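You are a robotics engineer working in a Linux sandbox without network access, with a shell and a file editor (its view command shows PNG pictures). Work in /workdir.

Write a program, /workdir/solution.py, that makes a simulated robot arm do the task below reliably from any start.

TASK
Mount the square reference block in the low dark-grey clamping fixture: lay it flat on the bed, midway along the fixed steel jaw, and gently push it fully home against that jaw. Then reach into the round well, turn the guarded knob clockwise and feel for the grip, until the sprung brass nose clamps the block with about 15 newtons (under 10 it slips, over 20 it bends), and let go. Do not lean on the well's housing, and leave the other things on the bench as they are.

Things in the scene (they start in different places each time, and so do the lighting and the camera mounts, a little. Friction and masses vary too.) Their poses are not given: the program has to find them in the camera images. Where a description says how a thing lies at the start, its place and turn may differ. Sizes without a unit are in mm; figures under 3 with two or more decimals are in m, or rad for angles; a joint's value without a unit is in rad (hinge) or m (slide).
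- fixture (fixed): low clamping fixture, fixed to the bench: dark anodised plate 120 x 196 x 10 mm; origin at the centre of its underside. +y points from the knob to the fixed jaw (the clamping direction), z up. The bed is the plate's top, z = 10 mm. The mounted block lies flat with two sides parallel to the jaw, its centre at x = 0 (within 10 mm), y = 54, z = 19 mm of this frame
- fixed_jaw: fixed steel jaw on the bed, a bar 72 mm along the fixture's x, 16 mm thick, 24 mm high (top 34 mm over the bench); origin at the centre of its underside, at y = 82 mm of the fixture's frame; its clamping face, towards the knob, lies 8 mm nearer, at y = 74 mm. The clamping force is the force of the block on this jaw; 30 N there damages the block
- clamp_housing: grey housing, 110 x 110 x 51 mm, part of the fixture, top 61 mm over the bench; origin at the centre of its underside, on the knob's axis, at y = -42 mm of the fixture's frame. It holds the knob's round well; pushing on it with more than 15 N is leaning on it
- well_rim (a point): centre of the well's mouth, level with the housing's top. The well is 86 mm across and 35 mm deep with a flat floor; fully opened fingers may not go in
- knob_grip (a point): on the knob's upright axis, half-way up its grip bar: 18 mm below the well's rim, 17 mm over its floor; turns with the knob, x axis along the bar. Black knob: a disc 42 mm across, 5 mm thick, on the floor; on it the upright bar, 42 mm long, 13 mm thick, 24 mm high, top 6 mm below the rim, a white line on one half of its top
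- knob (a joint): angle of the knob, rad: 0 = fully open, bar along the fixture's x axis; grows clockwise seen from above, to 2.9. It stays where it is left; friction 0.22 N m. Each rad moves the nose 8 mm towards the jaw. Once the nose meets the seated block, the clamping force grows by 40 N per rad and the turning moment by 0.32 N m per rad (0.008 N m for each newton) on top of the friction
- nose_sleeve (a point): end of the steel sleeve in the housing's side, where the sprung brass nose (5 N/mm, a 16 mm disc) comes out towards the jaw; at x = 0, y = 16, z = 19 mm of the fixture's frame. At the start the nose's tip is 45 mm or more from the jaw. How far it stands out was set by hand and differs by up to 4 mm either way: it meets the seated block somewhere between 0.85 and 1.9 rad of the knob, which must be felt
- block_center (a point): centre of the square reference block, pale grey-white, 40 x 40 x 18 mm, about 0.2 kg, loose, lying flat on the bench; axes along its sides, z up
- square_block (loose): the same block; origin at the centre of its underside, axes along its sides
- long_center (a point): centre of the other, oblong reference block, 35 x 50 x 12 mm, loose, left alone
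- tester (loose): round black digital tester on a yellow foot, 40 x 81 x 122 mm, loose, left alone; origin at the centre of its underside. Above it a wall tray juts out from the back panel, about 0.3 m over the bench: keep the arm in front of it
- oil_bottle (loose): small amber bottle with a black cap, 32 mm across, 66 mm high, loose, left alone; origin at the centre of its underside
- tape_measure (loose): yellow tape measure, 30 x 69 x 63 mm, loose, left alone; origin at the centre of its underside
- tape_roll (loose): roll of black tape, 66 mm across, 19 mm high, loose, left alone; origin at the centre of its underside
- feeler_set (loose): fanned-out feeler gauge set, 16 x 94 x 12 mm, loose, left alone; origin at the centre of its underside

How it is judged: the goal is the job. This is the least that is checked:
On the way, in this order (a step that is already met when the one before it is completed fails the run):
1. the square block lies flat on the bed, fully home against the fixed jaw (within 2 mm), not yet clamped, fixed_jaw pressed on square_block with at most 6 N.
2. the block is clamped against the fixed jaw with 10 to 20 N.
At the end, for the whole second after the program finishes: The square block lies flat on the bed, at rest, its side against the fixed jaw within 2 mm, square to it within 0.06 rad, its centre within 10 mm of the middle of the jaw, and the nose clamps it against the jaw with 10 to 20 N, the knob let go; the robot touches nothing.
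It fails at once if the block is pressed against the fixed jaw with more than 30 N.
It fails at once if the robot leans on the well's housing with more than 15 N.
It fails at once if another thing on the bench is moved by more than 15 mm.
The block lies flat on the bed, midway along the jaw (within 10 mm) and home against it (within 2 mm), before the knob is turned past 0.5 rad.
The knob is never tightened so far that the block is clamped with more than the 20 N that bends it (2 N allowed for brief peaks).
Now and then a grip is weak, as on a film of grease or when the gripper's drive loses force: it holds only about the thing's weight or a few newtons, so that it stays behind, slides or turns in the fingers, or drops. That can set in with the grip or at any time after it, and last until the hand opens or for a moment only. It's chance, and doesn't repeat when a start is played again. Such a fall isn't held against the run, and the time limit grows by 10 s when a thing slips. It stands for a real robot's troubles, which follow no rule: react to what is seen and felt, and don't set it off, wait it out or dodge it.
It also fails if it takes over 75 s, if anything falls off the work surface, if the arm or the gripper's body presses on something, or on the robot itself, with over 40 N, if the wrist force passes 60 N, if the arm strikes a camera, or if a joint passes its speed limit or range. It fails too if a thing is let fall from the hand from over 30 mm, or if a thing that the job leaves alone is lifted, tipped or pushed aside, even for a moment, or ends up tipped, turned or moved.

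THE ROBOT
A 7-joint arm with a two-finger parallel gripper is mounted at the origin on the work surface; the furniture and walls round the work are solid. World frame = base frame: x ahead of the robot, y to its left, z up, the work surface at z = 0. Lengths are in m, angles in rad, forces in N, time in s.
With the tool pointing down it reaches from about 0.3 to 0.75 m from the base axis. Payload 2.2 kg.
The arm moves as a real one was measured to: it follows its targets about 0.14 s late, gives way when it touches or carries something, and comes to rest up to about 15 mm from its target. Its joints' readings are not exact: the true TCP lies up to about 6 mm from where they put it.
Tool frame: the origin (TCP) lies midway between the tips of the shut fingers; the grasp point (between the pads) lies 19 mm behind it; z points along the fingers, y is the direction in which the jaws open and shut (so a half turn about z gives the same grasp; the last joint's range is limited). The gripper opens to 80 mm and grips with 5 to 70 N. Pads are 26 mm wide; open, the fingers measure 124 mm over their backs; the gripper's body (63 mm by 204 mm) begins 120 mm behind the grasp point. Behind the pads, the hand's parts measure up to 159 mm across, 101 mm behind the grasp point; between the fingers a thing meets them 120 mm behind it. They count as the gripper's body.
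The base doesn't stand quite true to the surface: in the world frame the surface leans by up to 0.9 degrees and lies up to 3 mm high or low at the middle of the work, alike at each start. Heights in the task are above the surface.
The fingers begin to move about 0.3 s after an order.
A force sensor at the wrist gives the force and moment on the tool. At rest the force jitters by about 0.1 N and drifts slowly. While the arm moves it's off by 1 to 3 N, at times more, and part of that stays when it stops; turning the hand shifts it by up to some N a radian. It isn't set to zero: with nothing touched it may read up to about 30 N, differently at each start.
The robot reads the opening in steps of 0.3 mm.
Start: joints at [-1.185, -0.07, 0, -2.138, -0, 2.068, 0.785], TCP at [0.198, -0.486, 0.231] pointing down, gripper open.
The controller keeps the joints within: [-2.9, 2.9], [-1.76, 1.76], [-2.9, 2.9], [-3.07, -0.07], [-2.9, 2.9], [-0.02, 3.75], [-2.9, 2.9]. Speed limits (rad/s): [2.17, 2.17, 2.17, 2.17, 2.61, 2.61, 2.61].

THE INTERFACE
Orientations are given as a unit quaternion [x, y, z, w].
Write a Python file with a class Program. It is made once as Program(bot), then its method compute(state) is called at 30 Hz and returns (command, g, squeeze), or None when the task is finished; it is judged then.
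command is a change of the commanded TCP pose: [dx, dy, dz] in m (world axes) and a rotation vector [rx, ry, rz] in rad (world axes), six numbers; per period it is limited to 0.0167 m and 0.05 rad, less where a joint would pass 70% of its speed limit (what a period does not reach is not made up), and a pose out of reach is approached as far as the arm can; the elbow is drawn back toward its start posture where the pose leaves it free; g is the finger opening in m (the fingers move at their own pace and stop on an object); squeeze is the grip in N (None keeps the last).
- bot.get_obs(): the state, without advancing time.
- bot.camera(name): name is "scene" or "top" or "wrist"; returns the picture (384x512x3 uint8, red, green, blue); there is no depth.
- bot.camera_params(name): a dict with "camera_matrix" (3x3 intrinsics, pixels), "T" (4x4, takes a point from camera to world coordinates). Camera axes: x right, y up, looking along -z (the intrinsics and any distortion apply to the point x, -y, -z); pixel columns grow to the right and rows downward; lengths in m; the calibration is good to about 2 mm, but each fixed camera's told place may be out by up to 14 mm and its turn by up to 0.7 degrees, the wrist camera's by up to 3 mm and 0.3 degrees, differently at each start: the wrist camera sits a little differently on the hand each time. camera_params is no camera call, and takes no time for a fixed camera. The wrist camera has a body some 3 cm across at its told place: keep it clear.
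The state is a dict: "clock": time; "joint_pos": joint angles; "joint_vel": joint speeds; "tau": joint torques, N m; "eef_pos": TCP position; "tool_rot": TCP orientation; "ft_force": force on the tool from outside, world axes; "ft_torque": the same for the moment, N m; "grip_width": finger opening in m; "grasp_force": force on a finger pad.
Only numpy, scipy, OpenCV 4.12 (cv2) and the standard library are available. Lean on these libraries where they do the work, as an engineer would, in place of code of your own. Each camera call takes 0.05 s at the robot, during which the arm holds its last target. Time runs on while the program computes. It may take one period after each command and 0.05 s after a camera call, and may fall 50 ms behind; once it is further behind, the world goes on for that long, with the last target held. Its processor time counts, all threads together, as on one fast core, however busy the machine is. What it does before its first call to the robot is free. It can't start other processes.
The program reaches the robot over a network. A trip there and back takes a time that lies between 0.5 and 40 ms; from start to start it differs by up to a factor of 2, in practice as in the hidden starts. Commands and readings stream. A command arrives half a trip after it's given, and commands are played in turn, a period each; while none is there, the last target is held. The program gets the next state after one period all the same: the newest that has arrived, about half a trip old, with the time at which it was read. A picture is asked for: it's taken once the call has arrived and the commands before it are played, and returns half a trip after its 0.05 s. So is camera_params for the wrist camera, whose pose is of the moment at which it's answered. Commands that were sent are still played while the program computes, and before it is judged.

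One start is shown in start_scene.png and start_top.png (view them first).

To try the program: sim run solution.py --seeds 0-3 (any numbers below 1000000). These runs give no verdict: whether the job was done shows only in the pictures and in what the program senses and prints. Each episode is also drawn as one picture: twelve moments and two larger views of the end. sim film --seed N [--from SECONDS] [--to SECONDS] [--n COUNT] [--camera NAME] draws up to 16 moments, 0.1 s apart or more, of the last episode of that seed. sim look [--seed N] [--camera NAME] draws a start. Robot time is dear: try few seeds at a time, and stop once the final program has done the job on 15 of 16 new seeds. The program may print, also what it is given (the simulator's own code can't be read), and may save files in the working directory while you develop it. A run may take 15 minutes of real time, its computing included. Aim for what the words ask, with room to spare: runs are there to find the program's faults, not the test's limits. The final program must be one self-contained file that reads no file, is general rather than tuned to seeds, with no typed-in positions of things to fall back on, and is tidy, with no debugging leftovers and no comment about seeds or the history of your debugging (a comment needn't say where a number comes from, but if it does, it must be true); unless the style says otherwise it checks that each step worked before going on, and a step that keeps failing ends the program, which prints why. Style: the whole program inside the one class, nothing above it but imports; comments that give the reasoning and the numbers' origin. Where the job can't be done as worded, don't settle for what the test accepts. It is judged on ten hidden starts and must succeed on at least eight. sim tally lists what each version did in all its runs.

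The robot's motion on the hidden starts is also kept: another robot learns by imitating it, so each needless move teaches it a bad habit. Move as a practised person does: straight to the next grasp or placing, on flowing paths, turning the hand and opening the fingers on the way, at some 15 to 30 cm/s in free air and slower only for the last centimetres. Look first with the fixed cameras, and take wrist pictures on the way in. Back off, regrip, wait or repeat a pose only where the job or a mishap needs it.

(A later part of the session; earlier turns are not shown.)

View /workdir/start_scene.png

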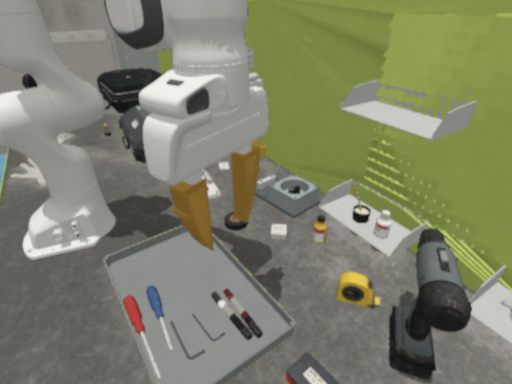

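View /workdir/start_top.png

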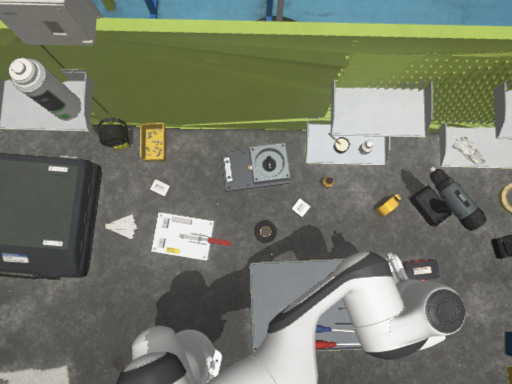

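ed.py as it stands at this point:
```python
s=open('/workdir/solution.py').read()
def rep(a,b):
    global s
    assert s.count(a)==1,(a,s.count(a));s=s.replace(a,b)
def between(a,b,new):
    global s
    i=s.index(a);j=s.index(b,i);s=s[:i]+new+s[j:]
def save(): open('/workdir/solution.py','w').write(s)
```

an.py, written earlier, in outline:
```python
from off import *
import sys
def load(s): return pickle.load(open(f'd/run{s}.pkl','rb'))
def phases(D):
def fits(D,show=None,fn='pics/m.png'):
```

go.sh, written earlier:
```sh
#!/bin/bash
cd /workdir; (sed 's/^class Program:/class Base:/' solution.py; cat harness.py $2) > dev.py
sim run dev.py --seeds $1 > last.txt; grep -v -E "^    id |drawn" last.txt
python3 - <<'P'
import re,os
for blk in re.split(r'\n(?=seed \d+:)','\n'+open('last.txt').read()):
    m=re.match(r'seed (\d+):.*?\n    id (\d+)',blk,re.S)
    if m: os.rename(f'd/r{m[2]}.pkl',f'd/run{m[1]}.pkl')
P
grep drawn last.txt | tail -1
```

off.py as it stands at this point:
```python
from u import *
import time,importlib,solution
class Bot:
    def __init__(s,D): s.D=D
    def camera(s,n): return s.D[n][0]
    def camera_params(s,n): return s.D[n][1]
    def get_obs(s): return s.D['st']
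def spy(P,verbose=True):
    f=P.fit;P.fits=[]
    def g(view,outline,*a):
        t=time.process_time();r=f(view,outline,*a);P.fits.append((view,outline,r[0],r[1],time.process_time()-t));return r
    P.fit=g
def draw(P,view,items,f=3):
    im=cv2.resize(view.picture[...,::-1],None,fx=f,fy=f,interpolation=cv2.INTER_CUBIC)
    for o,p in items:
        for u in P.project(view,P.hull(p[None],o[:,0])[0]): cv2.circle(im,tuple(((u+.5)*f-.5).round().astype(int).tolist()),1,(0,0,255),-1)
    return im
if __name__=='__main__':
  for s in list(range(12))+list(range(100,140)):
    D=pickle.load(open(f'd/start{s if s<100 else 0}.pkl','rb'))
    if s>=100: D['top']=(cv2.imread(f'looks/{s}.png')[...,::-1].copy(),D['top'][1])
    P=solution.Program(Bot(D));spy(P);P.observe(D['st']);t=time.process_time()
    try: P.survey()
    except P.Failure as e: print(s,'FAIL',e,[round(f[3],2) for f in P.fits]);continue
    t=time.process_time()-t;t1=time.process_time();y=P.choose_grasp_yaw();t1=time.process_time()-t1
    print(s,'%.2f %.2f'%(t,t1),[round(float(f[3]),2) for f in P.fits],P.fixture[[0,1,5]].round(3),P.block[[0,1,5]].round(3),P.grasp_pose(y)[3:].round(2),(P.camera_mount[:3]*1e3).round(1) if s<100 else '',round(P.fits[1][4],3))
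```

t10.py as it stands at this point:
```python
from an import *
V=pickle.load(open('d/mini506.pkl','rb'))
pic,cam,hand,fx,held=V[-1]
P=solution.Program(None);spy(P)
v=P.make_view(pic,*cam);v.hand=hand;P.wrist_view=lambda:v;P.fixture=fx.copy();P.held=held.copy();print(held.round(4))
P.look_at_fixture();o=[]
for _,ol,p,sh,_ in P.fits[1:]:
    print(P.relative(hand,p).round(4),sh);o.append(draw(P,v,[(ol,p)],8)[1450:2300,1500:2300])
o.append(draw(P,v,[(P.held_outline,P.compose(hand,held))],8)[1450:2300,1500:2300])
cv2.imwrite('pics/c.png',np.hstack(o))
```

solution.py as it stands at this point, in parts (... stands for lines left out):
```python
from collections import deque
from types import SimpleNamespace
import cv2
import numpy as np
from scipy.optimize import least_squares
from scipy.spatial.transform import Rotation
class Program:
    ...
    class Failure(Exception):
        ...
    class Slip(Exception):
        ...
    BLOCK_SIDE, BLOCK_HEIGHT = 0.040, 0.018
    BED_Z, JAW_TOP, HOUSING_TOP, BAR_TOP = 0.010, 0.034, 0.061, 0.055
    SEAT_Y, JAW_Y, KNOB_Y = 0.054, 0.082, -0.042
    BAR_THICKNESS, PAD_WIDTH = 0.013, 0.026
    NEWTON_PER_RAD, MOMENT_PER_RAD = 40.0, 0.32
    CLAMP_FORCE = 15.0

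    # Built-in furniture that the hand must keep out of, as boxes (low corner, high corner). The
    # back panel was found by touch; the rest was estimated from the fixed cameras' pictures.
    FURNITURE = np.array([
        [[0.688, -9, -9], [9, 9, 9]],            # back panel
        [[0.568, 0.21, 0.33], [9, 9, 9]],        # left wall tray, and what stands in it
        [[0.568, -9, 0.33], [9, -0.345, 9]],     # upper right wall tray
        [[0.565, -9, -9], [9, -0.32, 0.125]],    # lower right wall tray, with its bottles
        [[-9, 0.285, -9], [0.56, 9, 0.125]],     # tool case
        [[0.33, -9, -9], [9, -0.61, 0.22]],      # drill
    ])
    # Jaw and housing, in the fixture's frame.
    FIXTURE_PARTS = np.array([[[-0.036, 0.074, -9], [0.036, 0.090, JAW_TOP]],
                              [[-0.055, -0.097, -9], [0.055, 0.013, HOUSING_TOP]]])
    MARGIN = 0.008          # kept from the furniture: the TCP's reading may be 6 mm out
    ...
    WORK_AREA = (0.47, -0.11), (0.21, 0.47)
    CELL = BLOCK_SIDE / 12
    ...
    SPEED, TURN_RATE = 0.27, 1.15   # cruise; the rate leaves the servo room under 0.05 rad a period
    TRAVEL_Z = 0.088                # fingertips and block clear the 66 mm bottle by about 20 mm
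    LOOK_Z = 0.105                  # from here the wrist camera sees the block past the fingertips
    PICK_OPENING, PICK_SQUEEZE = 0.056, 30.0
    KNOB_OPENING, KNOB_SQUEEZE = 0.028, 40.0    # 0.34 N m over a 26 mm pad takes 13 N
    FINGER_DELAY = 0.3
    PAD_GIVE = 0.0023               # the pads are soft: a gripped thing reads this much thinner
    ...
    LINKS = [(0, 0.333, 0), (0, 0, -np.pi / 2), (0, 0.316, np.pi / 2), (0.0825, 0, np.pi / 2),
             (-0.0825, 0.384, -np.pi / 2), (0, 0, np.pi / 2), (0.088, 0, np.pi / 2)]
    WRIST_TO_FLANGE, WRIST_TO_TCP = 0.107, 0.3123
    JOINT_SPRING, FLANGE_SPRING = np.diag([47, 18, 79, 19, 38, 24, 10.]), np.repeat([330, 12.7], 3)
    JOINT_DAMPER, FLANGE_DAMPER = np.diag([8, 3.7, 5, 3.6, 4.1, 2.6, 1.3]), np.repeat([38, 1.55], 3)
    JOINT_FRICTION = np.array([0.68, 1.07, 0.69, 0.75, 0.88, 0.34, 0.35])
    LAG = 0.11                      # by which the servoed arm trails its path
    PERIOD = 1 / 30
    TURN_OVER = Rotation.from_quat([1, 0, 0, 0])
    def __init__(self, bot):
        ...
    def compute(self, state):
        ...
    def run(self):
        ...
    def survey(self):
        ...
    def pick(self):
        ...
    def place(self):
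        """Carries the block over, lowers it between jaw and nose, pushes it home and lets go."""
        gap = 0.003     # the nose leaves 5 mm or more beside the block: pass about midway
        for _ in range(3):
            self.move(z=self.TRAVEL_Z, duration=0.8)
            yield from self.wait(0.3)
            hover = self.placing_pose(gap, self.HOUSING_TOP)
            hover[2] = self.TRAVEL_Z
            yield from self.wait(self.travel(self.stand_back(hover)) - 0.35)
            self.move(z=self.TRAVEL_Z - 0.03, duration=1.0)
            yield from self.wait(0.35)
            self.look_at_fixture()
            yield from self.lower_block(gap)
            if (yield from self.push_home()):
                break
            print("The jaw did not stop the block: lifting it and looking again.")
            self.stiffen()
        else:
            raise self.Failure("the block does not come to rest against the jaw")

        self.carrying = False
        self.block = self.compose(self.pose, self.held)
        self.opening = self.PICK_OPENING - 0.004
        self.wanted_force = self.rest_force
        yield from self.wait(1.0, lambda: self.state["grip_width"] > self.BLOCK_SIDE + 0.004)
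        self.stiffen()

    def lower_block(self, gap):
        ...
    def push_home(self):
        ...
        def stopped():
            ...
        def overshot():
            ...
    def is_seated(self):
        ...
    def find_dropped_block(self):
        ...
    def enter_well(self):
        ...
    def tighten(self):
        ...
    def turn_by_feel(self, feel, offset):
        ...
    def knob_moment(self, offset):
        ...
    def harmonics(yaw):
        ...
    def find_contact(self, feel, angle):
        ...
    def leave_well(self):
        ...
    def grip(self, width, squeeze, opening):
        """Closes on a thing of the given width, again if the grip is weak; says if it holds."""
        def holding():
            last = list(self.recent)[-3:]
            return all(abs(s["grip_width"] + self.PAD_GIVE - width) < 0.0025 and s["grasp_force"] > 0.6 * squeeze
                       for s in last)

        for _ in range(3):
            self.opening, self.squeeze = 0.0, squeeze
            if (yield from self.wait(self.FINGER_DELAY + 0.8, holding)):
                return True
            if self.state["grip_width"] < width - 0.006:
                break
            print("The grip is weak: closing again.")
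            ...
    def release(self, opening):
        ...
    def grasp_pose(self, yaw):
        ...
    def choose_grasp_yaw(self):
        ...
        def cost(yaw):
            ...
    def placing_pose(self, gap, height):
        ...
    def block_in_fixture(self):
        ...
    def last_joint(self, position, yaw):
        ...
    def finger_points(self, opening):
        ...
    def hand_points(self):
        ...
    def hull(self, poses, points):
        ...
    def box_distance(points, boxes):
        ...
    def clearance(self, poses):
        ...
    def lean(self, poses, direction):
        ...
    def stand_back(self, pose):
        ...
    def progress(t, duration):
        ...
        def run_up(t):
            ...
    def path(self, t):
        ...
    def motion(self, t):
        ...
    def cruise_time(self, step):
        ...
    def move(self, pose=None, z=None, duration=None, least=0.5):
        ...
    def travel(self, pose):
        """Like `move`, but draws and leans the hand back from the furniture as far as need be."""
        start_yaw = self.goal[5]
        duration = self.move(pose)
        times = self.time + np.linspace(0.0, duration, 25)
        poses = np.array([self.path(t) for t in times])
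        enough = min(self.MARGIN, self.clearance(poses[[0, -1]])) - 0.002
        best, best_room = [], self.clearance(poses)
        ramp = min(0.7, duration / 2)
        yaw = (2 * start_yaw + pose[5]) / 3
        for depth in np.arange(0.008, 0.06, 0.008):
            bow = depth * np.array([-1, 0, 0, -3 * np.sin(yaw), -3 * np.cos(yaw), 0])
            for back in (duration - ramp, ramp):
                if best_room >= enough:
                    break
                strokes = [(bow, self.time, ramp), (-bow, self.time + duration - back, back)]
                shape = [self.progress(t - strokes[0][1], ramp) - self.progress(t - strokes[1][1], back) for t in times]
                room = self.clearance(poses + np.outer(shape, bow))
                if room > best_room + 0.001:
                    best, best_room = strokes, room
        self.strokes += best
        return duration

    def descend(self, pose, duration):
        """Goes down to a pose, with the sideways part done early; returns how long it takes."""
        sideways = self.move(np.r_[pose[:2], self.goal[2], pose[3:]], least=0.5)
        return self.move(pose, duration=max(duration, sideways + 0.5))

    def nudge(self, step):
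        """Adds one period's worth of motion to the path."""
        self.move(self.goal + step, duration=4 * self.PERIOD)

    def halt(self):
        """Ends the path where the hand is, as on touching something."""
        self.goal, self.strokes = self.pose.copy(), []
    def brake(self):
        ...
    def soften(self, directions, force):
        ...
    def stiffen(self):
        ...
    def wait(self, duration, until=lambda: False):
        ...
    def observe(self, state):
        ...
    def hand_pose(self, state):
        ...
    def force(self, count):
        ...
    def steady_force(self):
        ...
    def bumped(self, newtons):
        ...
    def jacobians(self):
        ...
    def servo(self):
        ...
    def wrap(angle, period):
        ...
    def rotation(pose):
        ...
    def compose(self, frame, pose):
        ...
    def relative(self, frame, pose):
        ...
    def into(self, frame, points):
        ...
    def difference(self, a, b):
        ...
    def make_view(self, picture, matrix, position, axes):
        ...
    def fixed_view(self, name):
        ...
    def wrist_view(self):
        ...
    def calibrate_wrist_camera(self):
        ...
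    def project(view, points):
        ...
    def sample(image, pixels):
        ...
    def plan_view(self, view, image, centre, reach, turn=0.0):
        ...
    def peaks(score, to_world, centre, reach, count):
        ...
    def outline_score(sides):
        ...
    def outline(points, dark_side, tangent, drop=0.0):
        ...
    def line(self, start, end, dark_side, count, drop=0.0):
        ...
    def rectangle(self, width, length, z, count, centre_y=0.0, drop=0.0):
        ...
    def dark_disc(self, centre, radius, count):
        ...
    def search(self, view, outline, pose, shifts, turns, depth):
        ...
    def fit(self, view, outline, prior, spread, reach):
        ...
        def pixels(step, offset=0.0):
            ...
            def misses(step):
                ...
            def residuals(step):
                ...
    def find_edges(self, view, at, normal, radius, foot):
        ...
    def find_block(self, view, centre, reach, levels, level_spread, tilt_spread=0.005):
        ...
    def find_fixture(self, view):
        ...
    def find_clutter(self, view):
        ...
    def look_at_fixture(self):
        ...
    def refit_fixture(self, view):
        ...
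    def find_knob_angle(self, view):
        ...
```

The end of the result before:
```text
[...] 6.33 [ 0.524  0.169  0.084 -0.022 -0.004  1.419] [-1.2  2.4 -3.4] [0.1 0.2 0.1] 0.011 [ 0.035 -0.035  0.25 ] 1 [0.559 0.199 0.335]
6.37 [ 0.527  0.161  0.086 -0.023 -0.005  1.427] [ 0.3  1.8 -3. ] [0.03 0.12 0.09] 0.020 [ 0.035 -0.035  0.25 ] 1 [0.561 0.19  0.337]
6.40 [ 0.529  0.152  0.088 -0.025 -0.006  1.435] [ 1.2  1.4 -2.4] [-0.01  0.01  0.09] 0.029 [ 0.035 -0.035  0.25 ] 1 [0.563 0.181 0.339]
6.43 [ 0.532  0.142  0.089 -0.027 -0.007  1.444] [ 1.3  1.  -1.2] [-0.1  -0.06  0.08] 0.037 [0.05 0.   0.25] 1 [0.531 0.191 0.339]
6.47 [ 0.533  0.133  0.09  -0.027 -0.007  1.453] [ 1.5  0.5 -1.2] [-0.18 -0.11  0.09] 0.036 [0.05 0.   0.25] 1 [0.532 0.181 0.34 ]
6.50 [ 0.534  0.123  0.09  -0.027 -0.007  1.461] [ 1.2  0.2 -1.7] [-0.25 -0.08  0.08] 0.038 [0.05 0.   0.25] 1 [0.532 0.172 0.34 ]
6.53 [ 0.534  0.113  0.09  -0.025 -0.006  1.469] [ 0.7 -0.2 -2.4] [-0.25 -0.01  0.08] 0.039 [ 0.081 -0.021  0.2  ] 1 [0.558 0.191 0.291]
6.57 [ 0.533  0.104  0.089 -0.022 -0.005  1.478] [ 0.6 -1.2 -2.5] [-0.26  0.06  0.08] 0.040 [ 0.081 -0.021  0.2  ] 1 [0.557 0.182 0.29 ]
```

```bash
cd /workdir && python3 - <<'E'
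from ed import *
rep("[[0.568, 0.21, 0.33], [9, 9, 9]],        # left","[[0.568, 0.19, 0.33], [9, 9, 9]],        # left")
rep("times = self.time + np.linspace(0.0, duration, 25)","times = self.time + np.linspace(0.0, duration, 45)")
rep('''    # back panel was found by touch; the rest was estimated from the fixed cameras' pictures.''','''    # sizes were estimated from the fixed cameras' pictures, and in places by touch.''')
save()
E
sed -n 33,36p solution.py; cat > t12.py <<'E'
# planned paths for all stored starts: clearance of every leg
from an import *
def run(name,fx,bl,clutter,st):
    P=solution.Program(None);P.observe(st);P.fixture=fx.copy();P.block=bl.copy();P.clutter=clutter
    tr=[];cpu=[0]
    def wait(d):
        for _ in range(int(d*30+.99)): P.time+=1/30;tr.append(P.path(P.time))
    def travel(p):
        t=time.process_time();d=P.travel(p);cpu[0]=max(cpu[0],time.process_time()-t);return d
    yaw=P.choose_grasp_yaw();h=P.grasp_pose(yaw);h[2]=max(P.LOOK_Z,h[2]+.07);h=P.stand_back(h)
    wait(travel(h)-.45);P.move(z=h[2]-.033,duration=1.);wait(.4);g=P.grasp_pose(yaw);wait(P.descend(g,1.1)+.5);n=len(tr)
    b=P.compose(P.block,[0,0,0,0,0,np.round((yaw-P.block[5])/(np.pi/2))*np.pi/2]);P.held=P.relative(g,b);P.held[[1,3,5]]=0
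    P.move(z=P.TRAVEL_Z,duration=.8);wait(.3);h=P.placing_pose(.003,P.HOUSING_TOP);h[2]=P.TRAVEL_Z;wait(travel(P.stand_back(h))-.35)
    P.move(z=P.TRAVEL_Z-.03,duration=1.);wait(.35);wait(P.descend(P.placing_pose(.003,.009),1.5))
    tr=np.array(tr);c=[P.clearance(tr[:n]),P.clearance(tr[n:])]
    if min(c)<.012: print(name,bl[[0,1]].round(3),'grasp',g[3:].round(2),'clear',np.round(c,4),'max lean %.2f'%np.abs(tr[:,3:5]).max(),'cpu %.3f'%cpu[0])
for s in list(range(12))+list(range(100,140)):
    D=pickle.load(open(f'd/start{s if s<100 else 0}.pkl','rb'))
    if s>=100: D['top']=(cv2.imread(f'looks/{s}.png')[...,::-1].copy(),D['top'][1])
    P=solution.Program(Bot(D));P.observe(D['st']);P.survey();run(s,P.fixture,P.block,P.clutter,D['st'])
R=load(504);run(504,R['v']['fixture'],R['fits'][3]['pose'],np.zeros((0,2)),R['L'][0]['st'])
E
python3 t12.py
```

```text
    # Built-in furniture that the hand must keep out of, as boxes (low corner, high corner). The
    # sizes were estimated from the fixed cameras' pictures, and in places by touch.
    FURNITURE = np.array([
        [[0.688, -9, -9], [9, 9, 9]],            # back panel
0 [ 0.488 -0.297] grasp [0.   0.   1.18] clear [0.0077 0.0089] max lean 0.02 cpu 0.004
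3 [ 0.522 -0.5  ] grasp [-0.13 -0.12  0.84] clear [0.0063 0.0066] max lean 0.18 cpu 0.011
6 [0.501 0.224] grasp [0.   0.   1.72] clear [0.0005 0.0005] max lean 0.14 cpu 0.025
100 [0.432 0.228] grasp [ 0.    0.   -0.44] clear [0.0039 0.0039] max lean 0.00 cpu 0.003
103 [0.611 0.051] grasp [-0.06 -0.07  0.72] clear [0.0081 0.0081] max lean 0.07 cpu 0.003
105 [ 0.503 -0.288] grasp [0.   0.   1.03] clear [0.0048 0.0064] max lean 0.05 cpu 0.007
107 [ 0.509 -0.364] grasp [0.   0.   0.72] clear [0.0005 0.001 ] max lean 0.10 cpu 0.025
110 [0.464 0.155] grasp [0.   0.   0.48] clear [0.0265 0.0084] max lean 0.04 cpu 0.003
112 [0.462 0.147] grasp [0.   0.   1.66] clear [0.0207 0.008 ] max lean 0.00 cpu 0.003
113 [ 0.531 -0.392] grasp [ 0.09 -0.15 -0.55] clear [0.0061 0.0061] max lean 0.15 cpu 0.003
117 [ 0.498 -0.283] grasp [0.   0.   0.49] clear [0.0068 0.0086] max lean 0.00 cpu 0.003
119 [0.527 0.065] grasp [0.   0.   1.71] clear [0.0423 0.0096] max lean 0.11 cpu 0.003
120 [0.485 0.263] grasp [0.  0.  2.3] clear [-0.0227 -0.0227] max lean 0.00 cpu 0.003
121 [ 0.517 -0.324] grasp [ 0.    0.   -0.02] clear [0.0113 0.0062] max lean 0.10 cpu 0.004
122 [0.463 0.272] grasp [0.   0.   1.47] clear [-0.0052 -0.0052] max lean 0.02 cpu 0.005
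123 [ 0.483 -0.286] grasp [0.   0.   0.89] clear [0.0126 0.0098] max lean 0.02 cpu 0.003
128 [0.559 0.073] grasp [0.   0.   1.02] clear [0.0362 0.0102] max lean 0.15 cpu 0.003
130 [0.506 0.219] grasp [0.   0.   0.62] clear [0.0129 0.0111] max lean 0.00 cpu 0.003
132 [0.512 0.187] grasp [0.  0.  1.1] clear [0.0083 0.0078] max lean 0.00 cpu 0.003
133 [ 0.514 -0.38 ] grasp [ 0.01 -0.01 -0.51] clear [0.0097 0.0091] max lean 0.09 cpu 0.004
137 [0.494 0.212] grasp [0.   0.   1.57] clear [0.0031 0.006 ] max lean 0.20 cpu 0.022
139 [ 0.514 -0.376] grasp [ 0.01 -0.01 -0.59] clear [0.0087 0.0093] max lean 0.01 cpu 0.003
504 [0.523 0.213] grasp [-0.03 -0.01  1.37] clear [-0.0011 -0.0041] max lean 0.19 cpu 0.025
```

```bash
cd /workdir && python3 - <<'E'
s=open('t12.py').read()
s=s.replace("    if min(c)<.012: print(","    H=P.hull(tr,P.hand_points());d=P.box_distance(H,P.FURNITURE).reshape(len(tr),-1,6);k,i,j=np.unravel_index(d.argmin(),d.shape)\n    if min(c)<.005: print('box',j,'k',k,n,P.hand_points()[i].round(3),H[k,i].round(3),'|',")
open('t12.py','w').write(s)
E
python3 t12.py; python3 -c "
import cv2,numpy as np
cv2.imwrite('pics/c.png',np.hstack([cv2.resize(cv2.imread(f'looks/{s}.png')[60:300,0:200],None,fx=3,fy=3,interpolation=cv2.INTER_CUBIC) for s in (120,122,100)]))"
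```

View /workdir/pics/c.png

```text
box 1 k 167 151 [-0.025 -0.088  0.25 ] [0.57 0.2  0.33] | 6 [0.501 0.224] grasp [0.   0.   1.72] clear [0.0005 0.0005] max lean 0.14 cpu 0.026
box 4 k 153 150 [-0.013  0.052  0.055] [0.442 0.281 0.062] | 100 [0.432 0.228] grasp [ 0.    0.   -0.44] clear [0.0039 0.0039] max lean 0.00 cpu 0.003
box 2 k 81 123 [-0.025 -0.088  0.25 ] [ 0.563 -0.354  0.326] | 105 [ 0.503 -0.288] grasp [0.   0.   1.03] clear [0.0048 0.0064] max lean 0.05 cpu 0.008
box 2 k 72 115 [ 0.025 -0.088  0.25 ] [ 0.568 -0.413  0.329] | 107 [ 0.509 -0.364] grasp [0.   0.   0.72] clear [0.0005 0.001 ] max lean 0.10 cpu 0.025
box 4 k 160 156 [ 0.013 -0.052  0.055] [0.516 0.308 0.064] | 120 [0.485 0.263] grasp [0.  0.  2.3] clear [-0.0227 -0.0227] max lean 0.00 cpu 0.003
box 4 k 159 155 [0.013 0.052 0.055] [0.412 0.29  0.064] | 122 [0.463 0.272] grasp [0.   0.   1.47] clear [-0.0052 -0.0052] max lean 0.02 cpu 0.009
box 1 k 106 149 [-0.025 -0.088  0.25 ] [0.565 0.187 0.329] | 137 [0.494 0.212] grasp [0.   0.   1.57] clear [0.0031 0.006 ] max lean 0.20 cpu 0.019
box 1 k 168 151 [ 0.025 -0.088  0.25 ] [0.572 0.207 0.338] | 504 [0.523 0.213] grasp [-0.03 -0.01  1.37] clear [-0.0011 -0.0041] max lean 0.19 cpu 0.025
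```

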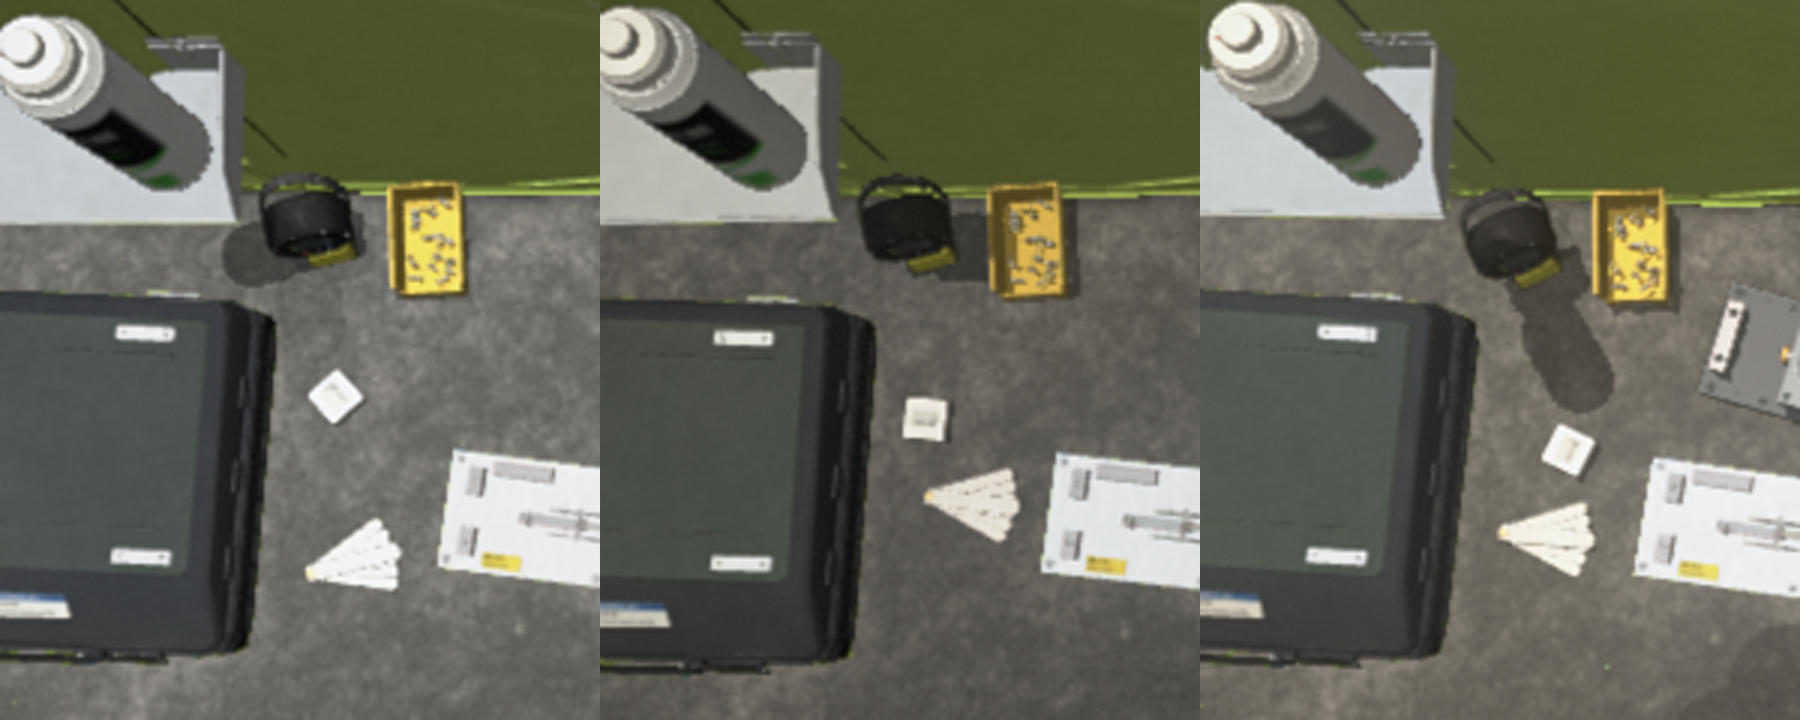

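```bash
cd /workdir && python3 - <<'E'
from ed import *
rep('''            self.move(z=self.TRAVEL_Z, duration=0.8)
            yield from self.wait(0.3)
            hover = self.placing''','''            self.move(self.stand_back(np.r_[self.goal[:2], self.TRAVEL_Z, self.goal[3:]]), duration=0.8)
            yield from self.wait(0.3)
            hover = self.placing''')
save()
s=open('t12.py').read()
s=s.replace("P.move(z=P.TRAVEL_Z,duration=.8)","P.move(P.stand_back(np.r_[P.goal[:2],P.TRAVEL_Z,P.goal[3:]]),duration=.8)")
open('t12.py','w').write(s)
E
python3 t12.py; ./go.sh 120; ./go.sh 122; ./go.sh 504
```

```text
box 1 k 108 151 [-0.025 -0.088  0.25 ] [0.57  0.212 0.329] | 6 [0.501 0.224] grasp [0.   0.   1.72] clear [0.0005 0.0074] max lean 0.05 cpu 0.009
box 4 k 153 150 [-0.013  0.052  0.055] [0.442 0.281 0.062] | 100 [0.432 0.228] grasp [ 0.    0.   -0.44] clear [0.0039 0.0039] max lean 0.00 cpu 0.003
box 2 k 81 123 [-0.025 -0.088  0.25 ] [ 0.563 -0.354  0.326] | 105 [ 0.503 -0.288] grasp [0.   0.   1.03] clear [0.0048 0.0067] max lean 0.02 cpu 0.005
box 2 k 72 115 [ 0.025 -0.088  0.25 ] [ 0.568 -0.413  0.329] | 107 [ 0.509 -0.364] grasp [0.   0.   0.72] clear [0.0005 0.0078] max lean 0.04 cpu 0.009
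box 4 k 160 156 [ 0.013 -0.052  0.055] [0.516 0.308 0.064] | 120 [0.485 0.263] grasp [0.  0.  2.3] clear [-0.0227 -0.0227] max lean 0.00 cpu 0.003
box 4 k 159 155 [0.013 0.052 0.055] [0.412 0.29  0.064] | 122 [0.463 0.272] grasp [0.   0.   1.47] clear [-0.0052 -0.0052] max lean 0.02 cpu 0.005
box 1 k 106 149 [-0.025 -0.088  0.25 ] [0.565 0.187 0.329] | 137 [0.494 0.212] grasp [0.   0.   1.57] clear [0.0031 0.0064] max lean 0.12 cpu 0.005
box 1 k 107 151 [ 0.025 -0.088  0.25 ] [0.569 0.22  0.332] | 504 [0.523 0.213] grasp [-0.03 -0.01  1.37] clear [-0.0011  0.0071] max lean 0.12 cpu 0.015
seed 120: ran (21.12 s, 0.11 s of it while the program computed)
  peaks (forces smoothed over 0.04 s; joint_speed as a share of its limit): {'wrist_N': 3.82, 'joint_speed': 0.47}
  printed:
    Contact at 1.34 rad; clamped with 15.4 N by angle, 13.0 N by moment.
1 run
seed 120 drawn, picture: /workdir/pics/film_81_120.png
seed 122: ran (20.59 s, 0.05 s of it while the program computed)
  peaks (forces smoothed over 0.04 s; joint_speed as a share of its limit): {'wrist_N': 4.02, 'joint_speed': 0.49}
  printed:
    Contact at 1.11 rad; clamped with 15.5 N by angle, 13.1 N by moment.
1 run
seed 122 drawn, picture: /workdir/pics/film_82_122.png
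seed 504: ran (21.56 s)
  peaks (forces smoothed over 0.04 s; joint_speed as a share of its limit): {'wrist_N': 4.65, 'joint_speed': 0.41}
  printed:
    Contact at 1.73 rad; clamped with 15.6 N by angle, 13.9 N by moment.
1 run
seed 504 drawn, picture: /workdir/pics/film_83_504.png
```

```bash
cd /workdir && python3 - <<'E'
from ed import *
rep('''        sideways = self.move(np.r_[pose[:2], self.goal[2], pose[3:]], least=0.5)
        return self.move(pose, duration=max(duration, sideways + 0.5))
''','''        sideways = self.move(np.r_[pose[:2], self.goal[2], pose[3:]], least=0.5)
        duration = self.move(pose, duration=max(duration, sideways + 0.5))
        poses = np.array([self.path(self.time + t) for t in np.linspace(0.0, duration, 25)])
        if self.clearance(poses) < min(self.MARGIN, self.clearance(poses[[0, -1]])) - 0.002:
            # To get under a wall tray, the hand has to be lower before it goes sideways.
            (across, _, _), (down, _, _) = self.strokes[-2:]
            duration += 0.2
            self.strokes[-2:] = (across, self.time + 0.2, sideways), (down, self.time, duration)
        return duration
''')
save()
E
python3 t12.py; awk 'length>120' solution.py; ./go.sh 107;  ./go.sh 6; sim run solution.py --seeds 506
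```

```text
box 4 k 153 150 [-0.013  0.052  0.055] [0.442 0.281 0.062] | 100 [0.432 0.228] grasp [ 0.    0.   -0.44] clear [0.0039 0.0039] max lean 0.00 cpu 0.003
box 4 k 160 156 [ 0.013 -0.052  0.055] [0.516 0.308 0.064] | 120 [0.485 0.263] grasp [0.  0.  2.3] clear [-0.0227 -0.0227] max lean 0.00 cpu 0.004
box 4 k 159 155 [0.013 0.052 0.055] [0.412 0.29  0.064] | 122 [0.463 0.272] grasp [0.   0.   1.47] clear [-0.0052 -0.0052] max lean 0.02 cpu 0.008
seed 107: ran (19.89 s)
  peaks (forces smoothed over 0.04 s; joint_speed as a share of its limit): {'wrist_N': 4.98, 'joint_speed': 0.5}
  printed:
    Contact at 1.22 rad; clamped with 15.5 N by angle, 14.9 N by moment.
1 run
seed 107 drawn, picture: /workdir/pics/film_84_107.png
seed 6: ran (19.88 s, 0.06 s of it while the program computed)
  peaks (forces smoothed over 0.04 s; joint_speed as a share of its limit): {'wrist_N': 4.72, 'joint_speed': 0.5}
  printed:
    Contact at 1.11 rad; clamped with 15.6 N by angle, 14.6 N by moment.
1 run
seed 6 drawn, picture: /workdir/pics/film_85_6.png
seed 506: ran (19.36 s)
  peaks (forces smoothed over 0.04 s; joint_speed as a share of its limit): {'wrist_N': 4.56, 'joint_speed': 0.5}
  printed:
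    Contact at 1.24 rad; clamped with 15.6 N by angle, 13.1 N by moment.
seed 506 drawn, picture: /workdir/pics/film_86_506.png
1 run
```

```bash
cd /workdir && cat > inj2.py <<'E'
_H=Program
class Program(_H):
    once=True
    def look_at_fixture(s):
        super().look_at_fixture()
        if s.once: s.once=False;s.held=s.held+[-0.010,0,-0.0215,0,-0.07,0]
E
./go.sh 506 inj2.py; python3 an.py 506 | cut -c1-150
```

```text
seed 506: ran (15.79 s, 0.17 s of it while the program computed)
  peaks (forces smoothed over 0.04 s; joint_speed as a share of its limit): {'wrist_N': 4.57, 'joint_speed': 0.29}
  printed:
    The jaw did not stop the block: lifting it and looking again.
    The jaw did not stop the block: lifting it and looking again.
    The jaw did not stop the block: lifting it and looking again.
    Stopped: the block does not come to rest against the jaw.
1 run
seed 506 drawn, picture: /workdir/pics/film_87_506.png
0.00  [ 0.1976 -0.4864  0.2313 -0.     -0.0003 -1.185 ]
0.34 pick/wait [ 0.1976 -0.4864  0.2313 -0.     -0.0003 -1.185 ]
3.10 pick/grip/wait [ 0.4273 -0.3509  0.0074  0.0024  0.0015 -0.4847]
3.73 place/wait [ 0.4269 -0.3517  0.0051 -0.0019  0.0014 -0.4838]
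6.37 place/lower_block/wait [0.5596 0.009  0.0813 0.0015 0.0018 1.453 ]
7.56 place/push_home/wait [ 0.5636  0.0235  0.0423 -0.0026  0.0807  1.4594]
8.59 place/wait [ 0.5636  0.034   0.0421 -0.0035  0.0775  1.4568]
9.43 place/lower_block/wait [ 0.5614  0.0239  0.0821 -0.0004  0.0804  1.456 ]
10.62 place/push_home/wait [ 0.5629  0.0239  0.0422 -0.0056  0.0789  1.4588]
11.59 place/wait [ 0.5625  0.0337  0.0422 -0.0073  0.0821  1.4592]
12.43 place/lower_block/wait [ 0.5604  0.0248  0.0815 -0.0034  0.0824  1.4559]
13.62 place/push_home/wait [ 0.5627  0.0237  0.0419 -0.0078  0.0774  1.457 ]
14.45  [ 0.5632  0.0336  0.042  -0.0094  0.0785  1.4589]
0.00 calibrate_wrist_camera 64 [ 0.1974 -0.4875  0.2341 -0.0003 -0.0001 -1.1855] share 1.00 rel 
0.00 find_fixture 128 [ 0.5541 -0.0403  0.0008  0.0006 -0.0003 -0.1162] share 0.86 rel 
0.00 find_block 40 [ 0.4212 -0.3448  0.     -0.      0.      1.0886] share 1.00 rel 
2.10 find_block 40 [ 0.4275 -0.3514  0.0012 -0.0003 -0.      1.0854] share 1.00 rel [ 0.0093 -0.002  -0.0963 -0.0012  0.0021  1.5695]
6.46 refit_fixture 176 [ 0.5558 -0.0393  0.0007 -0.0003 -0.0026 -0.1141] share 0.96 rel 
6.46 look_at_fixture 38 [ 0.5593  0.0091  0.0756  0.0018 -0.0063  1.4527] share 1.00 rel 
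9.53 refit_fixture 176 [ 0.5556 -0.0395  0.0003 -0.0029 -0.0059 -0.1125] share 0.96 rel 
9.53 look_at_fixture 38 [ 0.5609  0.0116  0.0557 -0.0021  0.0012  1.4566] share 1.00 rel 
9.53 look_at_fixture 38 [ 0.5609  0.0114  0.0555 -0.0021  0.0138  1.4564] share 1.00 rel 
12.53 refit_fixture 176 [ 0.5558 -0.0397  0.0001 -0.002  -0.0079 -0.1125] share 0.94 rel 
12.53 look_at_fixture 38 [ 0.5601  0.0121  0.0551 -0.0052  0.0028  1.4564] share 1.00 rel 
12.53 look_at_fixture 38 [ 0.56    0.0119  0.0548 -0.0052  0.0155  1.4563] share 1.00 rel 
0.06999999999999992
```

```bash
cd /workdir && python3 - <<'E'
from ed import *
rep('''        for _ in range(3):
            self.move(self.stand_back(''','''        as_gripped = self.held
        for _ in range(3):
            self.move(self.stand_back(''')
rep('''lifting it and looking again.")
            self.stiffen()
''','''lifting it and looking again.")
            self.stiffen()
            self.held = as_gripped
''')
save()
E
./go.sh 506 inj2.py; md5sum solution.py; sim run solution.py --seeds 510-517
```

```text
seed 506: ran (21.39 s, 0.07 s of it while the program computed)
  peaks (forces smoothed over 0.04 s; joint_speed as a share of its limit): {'wrist_N': 6.6, 'joint_speed': 0.29}
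  printed:
    The jaw did not stop the block: lifting it and looking again.
    The jaw did not stop the block: lifting it and looking again.
    The block caught on the nose.
    The block caught on the nose.
    The block caught on the nose.
    The block caught on the nose.
    Stopped: the block does not go in between jaw and nose.
1 run
seed 506 drawn, picture: /workdir/pics/film_88_506.png
b1426328da685f420d9b1205fcf95605  solution.py
seed 510: ran (20.15 s, 0.28 s of it while the program computed)
  peaks (forces smoothed over 0.04 s; joint_speed as a share of its limit): {'wrist_N': 4.48, 'joint_speed': 0.51}
  printed:
    Contact at 1.87 rad; clamped with 15.5 N by angle, 13.6 N by moment.
seed 511: stopped at 2.51 s: the arm or the gripper's body pressed on something with over 40 N (gripper body/arm wrist3 on tray_2_c2) (2.51 s)
  peaks (forces smoothed over 0.04 s; joint_speed as a share of its limit): {'wrist_N': 38.3, 'joint_speed': 0.41}
seed 512: ran (19.6 s, 0.12 s of it while the program computed)
  peaks (forces smoothed over 0.04 s; joint_speed as a share of its limit): {'wrist_N': 4.73, 'joint_speed': 0.5}
  printed:
    Contact at 1.05 rad; clamped with 15.5 N by angle, 13.9 N by moment.
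seed 513: stopped at 8.14 s: the arm or the gripper's body pressed on something with over 40 N (gripper body/arm wrist3 on tray_2_c2) (8.14 s, 0.28 s of it while the program computed)
  peaks (forces smoothed over 0.04 s; joint_speed as a share of its limit): {'wrist_N': 39.03, 'joint_speed': 0.5}
  printed:
    Slip: the block is not where it was expected.
    Slip: the block left the fingers.
seed 514: ran (18.96 s)
  peaks (forces smoothed over 0.04 s; joint_speed as a share of its limit): {'wrist_N': 5.23, 'joint_speed': 0.5}
  printed:
    Contact at 1.31 rad; clamped with 16.1 N by angle, 15.2 N by moment.
seed 515: ran (20.95 s, 0.23 s of it while the program computed)
  peaks (forces smoothed over 0.04 s; joint_speed as a share of its limit): {'wrist_N': 4.29, 'joint_speed': 0.54}
  printed:
    Contact at 0.98 rad; clamped with 15.6 N by angle, 13.7 N by moment.
seed 516: ran (21.81 s)
  peaks (forces smoothed over 0.04 s; joint_speed as a share of its limit): {'wrist_N': 3.71, 'joint_speed': 0.49}
  printed:
    Contact at 1.87 rad; clamped with 15.6 N by angle, 13.7 N by moment.
seed 517: ran (20.63 s)
  peaks (forces smoothed over 0.04 s; joint_speed as a share of its limit): {'wrist_N': 3.91, 'joint_speed': 0.61}
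  printed:
    Contact at 1.61 rad; clamped with 15.5 N by angle, 12.6 N by moment.
seed 510 drawn, picture: /workdir/pics/film_96_510.png
seed 511 drawn, picture: /workdir/pics/film_96_511.png
seed 512 drawn, picture: /workdir/pics/film_96_512.png
seed 513 drawn, picture: /workdir/pics/film_96_513.png
seed 514 drawn, picture: /workdir/pics/film_96_514.png
seed 515 drawn, picture: /workdir/pics/film_96_515.png
seed 516 drawn, picture: /workdir/pics/film_96_516.png
seed 517 drawn, picture: /workdir/pics/film_96_517.png
8 run
```

View /workdir/pics/film_96_511.png

View /workdir/pics/film_96_513.png

```bash
cd /workdir && python3 an.py 506 | cut -c1-150; cat grab.py; sim look --seed 511 --camera top; sim look --seed 513 --camera top
```

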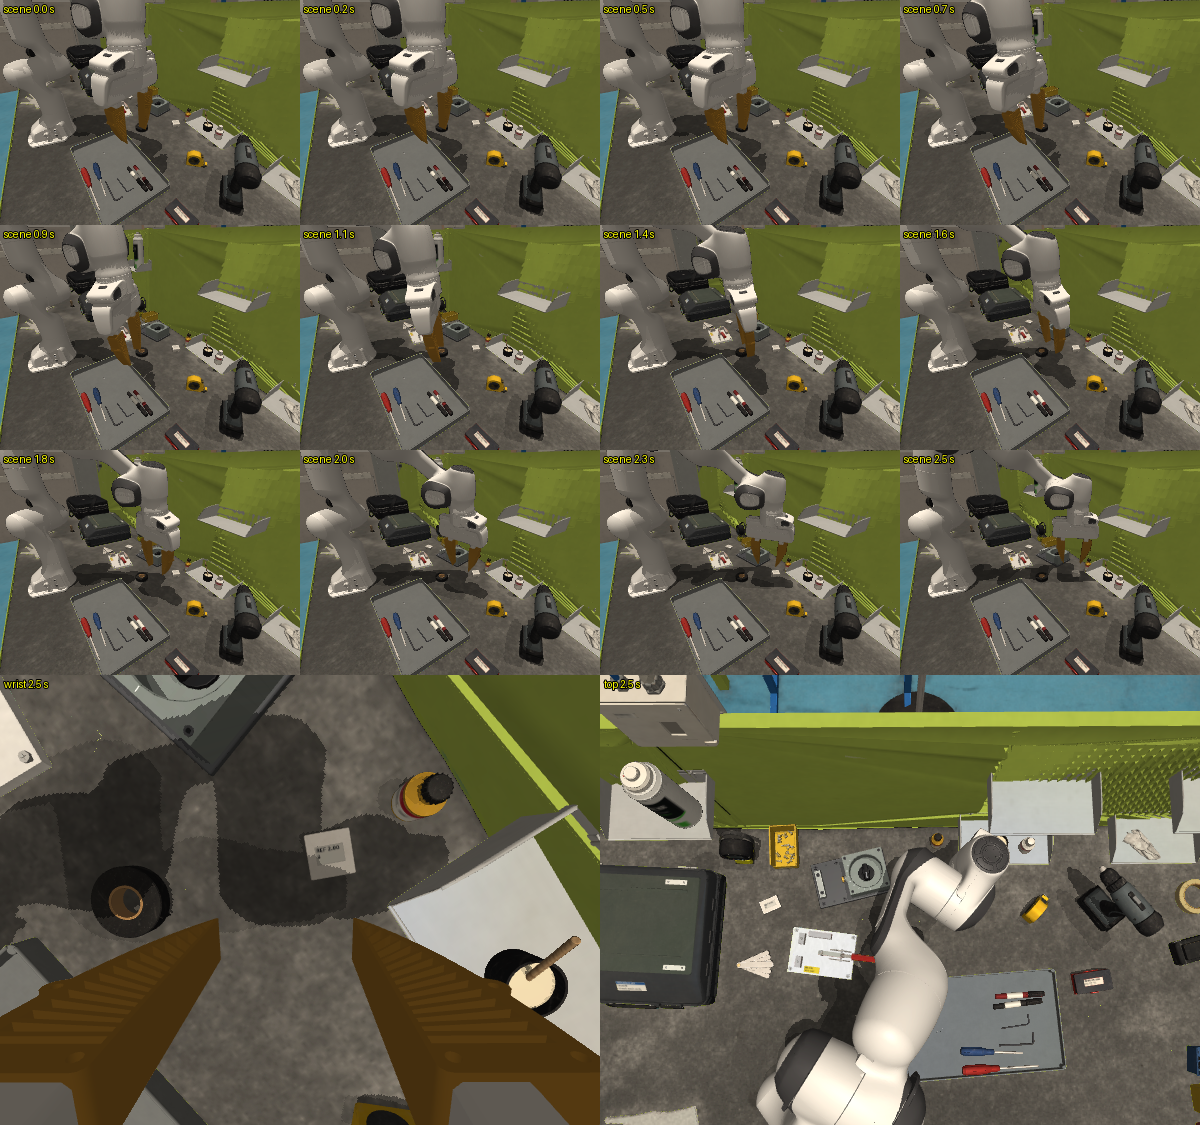

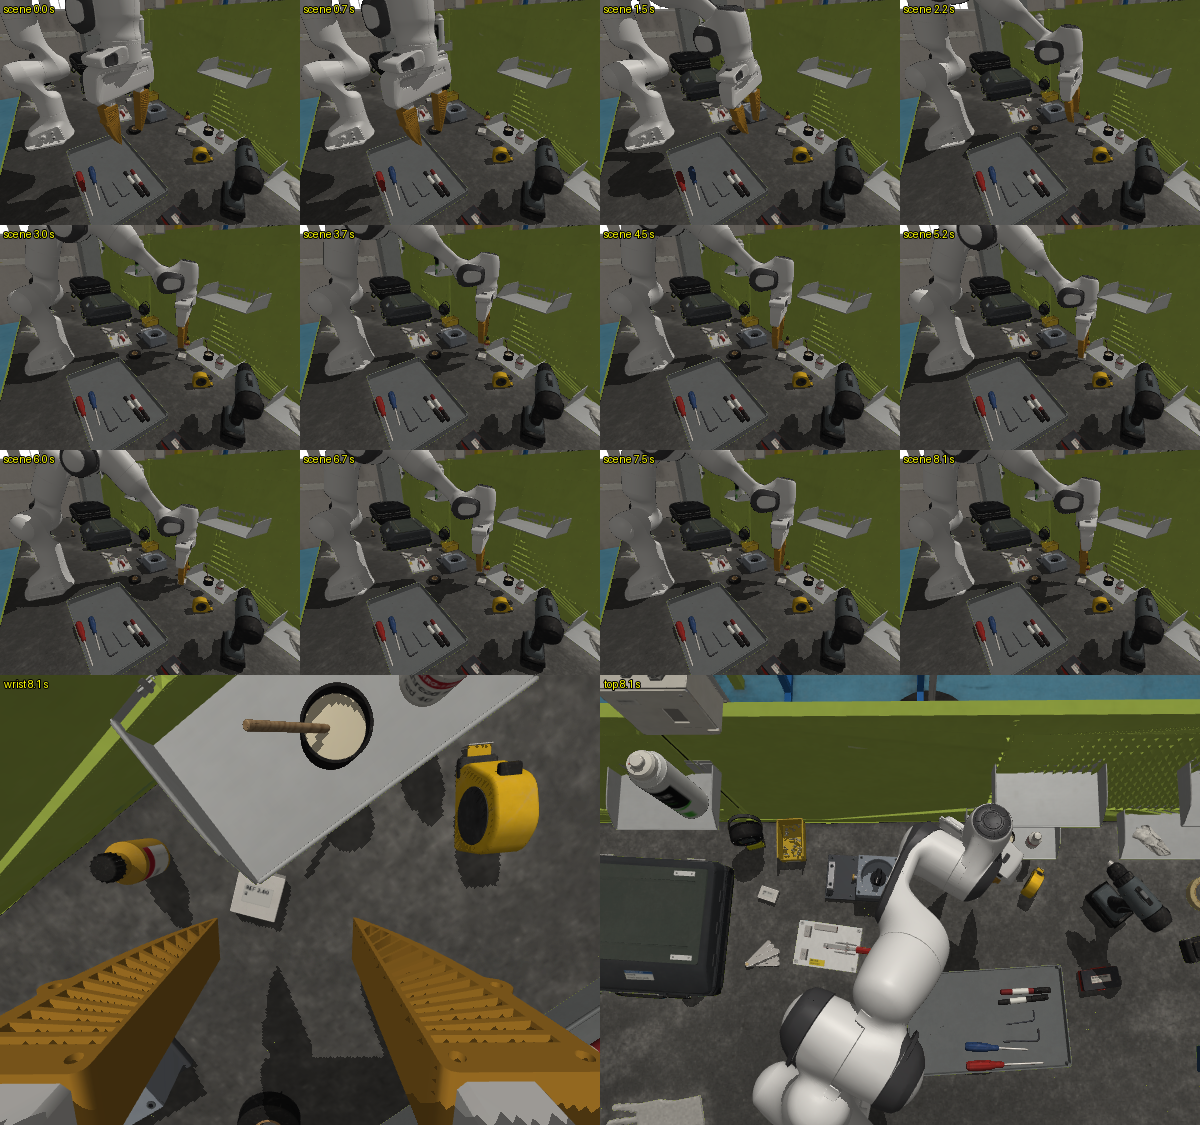

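```text
0.00  [ 0.1976 -0.4864  0.2313 -0.     -0.0003 -1.185 ]
0.23 pick/wait [ 0.1976 -0.4864  0.2313 -0.     -0.0003 -1.185 ]
2.99 pick/grip/wait [ 0.4273 -0.3509  0.0074  0.0024  0.0015 -0.4847]
3.62 place/wait [ 0.4269 -0.3517  0.0051 -0.0019  0.0014 -0.4839]
6.26 place/lower_block/wait [0.5596 0.0089 0.0813 0.0015 0.0018 1.453 ]
7.85 place/push_home/wait [ 0.5641  0.0221  0.0405 -0.0045  0.0807  1.4541]
10.18 place/wait [ 0.5643  0.0337  0.0396 -0.0038  0.0777  1.4558]
11.02 place/lower_block/wait [ 0.5597  0.009   0.0811 -0.0019  0.0032  1.4564]
12.15 place/push_home/wait [ 0.5622  0.0162  0.0333 -0.0039  0.0198  1.4602]
13.95 place/wait [ 0.5626  0.026   0.037  -0.004   0.0218  1.4599]
14.78 place/lower_block/wait [ 0.5593  0.0123  0.0818 -0.0014  0.0062  1.4566]
20.05  [ 0.5609  0.0141  0.0231 -0.004  -0.009   1.4586]
0.00 calibrate_wrist_camera 64 [ 0.1974 -0.4875  0.2341 -0.0003 -0.0001 -1.1855] share 1.00 rel 
0.00 find_fixture 128 [ 0.5542 -0.0403  0.0008  0.0006 -0.0003 -0.1162] share 0.86 rel 
0.00 find_block 40 [ 0.4212 -0.3448  0.     -0.      0.      1.0886] share 1.00 rel 
1.99 find_block 40 [ 0.4275 -0.3514  0.0012 -0.0004 -0.      1.0854] share 1.00 rel [ 0.0092 -0.002  -0.0964 -0.0012  0.0021  1.5696]
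6.35 refit_fixture 176 [ 0.5558 -0.0393  0.0008 -0.0008 -0.002  -0.1142] share 0.97 rel 
6.35 look_at_fixture 38 [ 0.5593  0.0091  0.0757  0.0019 -0.0062  1.4532] share 1.00 rel 
11.12 refit_fixture 176 [ 0.5559 -0.0382  0.0005 -0.0011 -0.0041 -0.1121] share 0.97 rel 
11.12 look_at_fixture 38 [ 0.5597  0.0064  0.0704 -0.0013 -0.0167  1.4566] share 0.92 rel 
14.88 refit_fixture 176 [ 0.5559 -0.0388  0.0006 -0.0026 -0.0052 -0.1119] share 0.98 rel 
14.88 look_at_fixture 38 [ 0.5606  0.0172  0.0863 -0.0028  0.0164  1.4557] share 0.97 rel 
0.049999999999999906
import numpy as np, cv2, pickle
class Program:
    def __init__(s,bot):
        s.bot=bot
    def compute(s,st):
        D={'st':st}
        for c in ('top','scene','wrist'):
            D[c]=(s.bot.camera(c),s.bot.camera_params(c))
        n='%06d'%(abs(D['top'][1]['T'][0,3])*1e8%1e6)
        pickle.dump(D,open(f'/workdir/d/s{n}.pkl','wb'))
        print('id',n)
        return None
picture: /workdir/pics/look_43.png
picture: /workdir/pics/look_44.png
```

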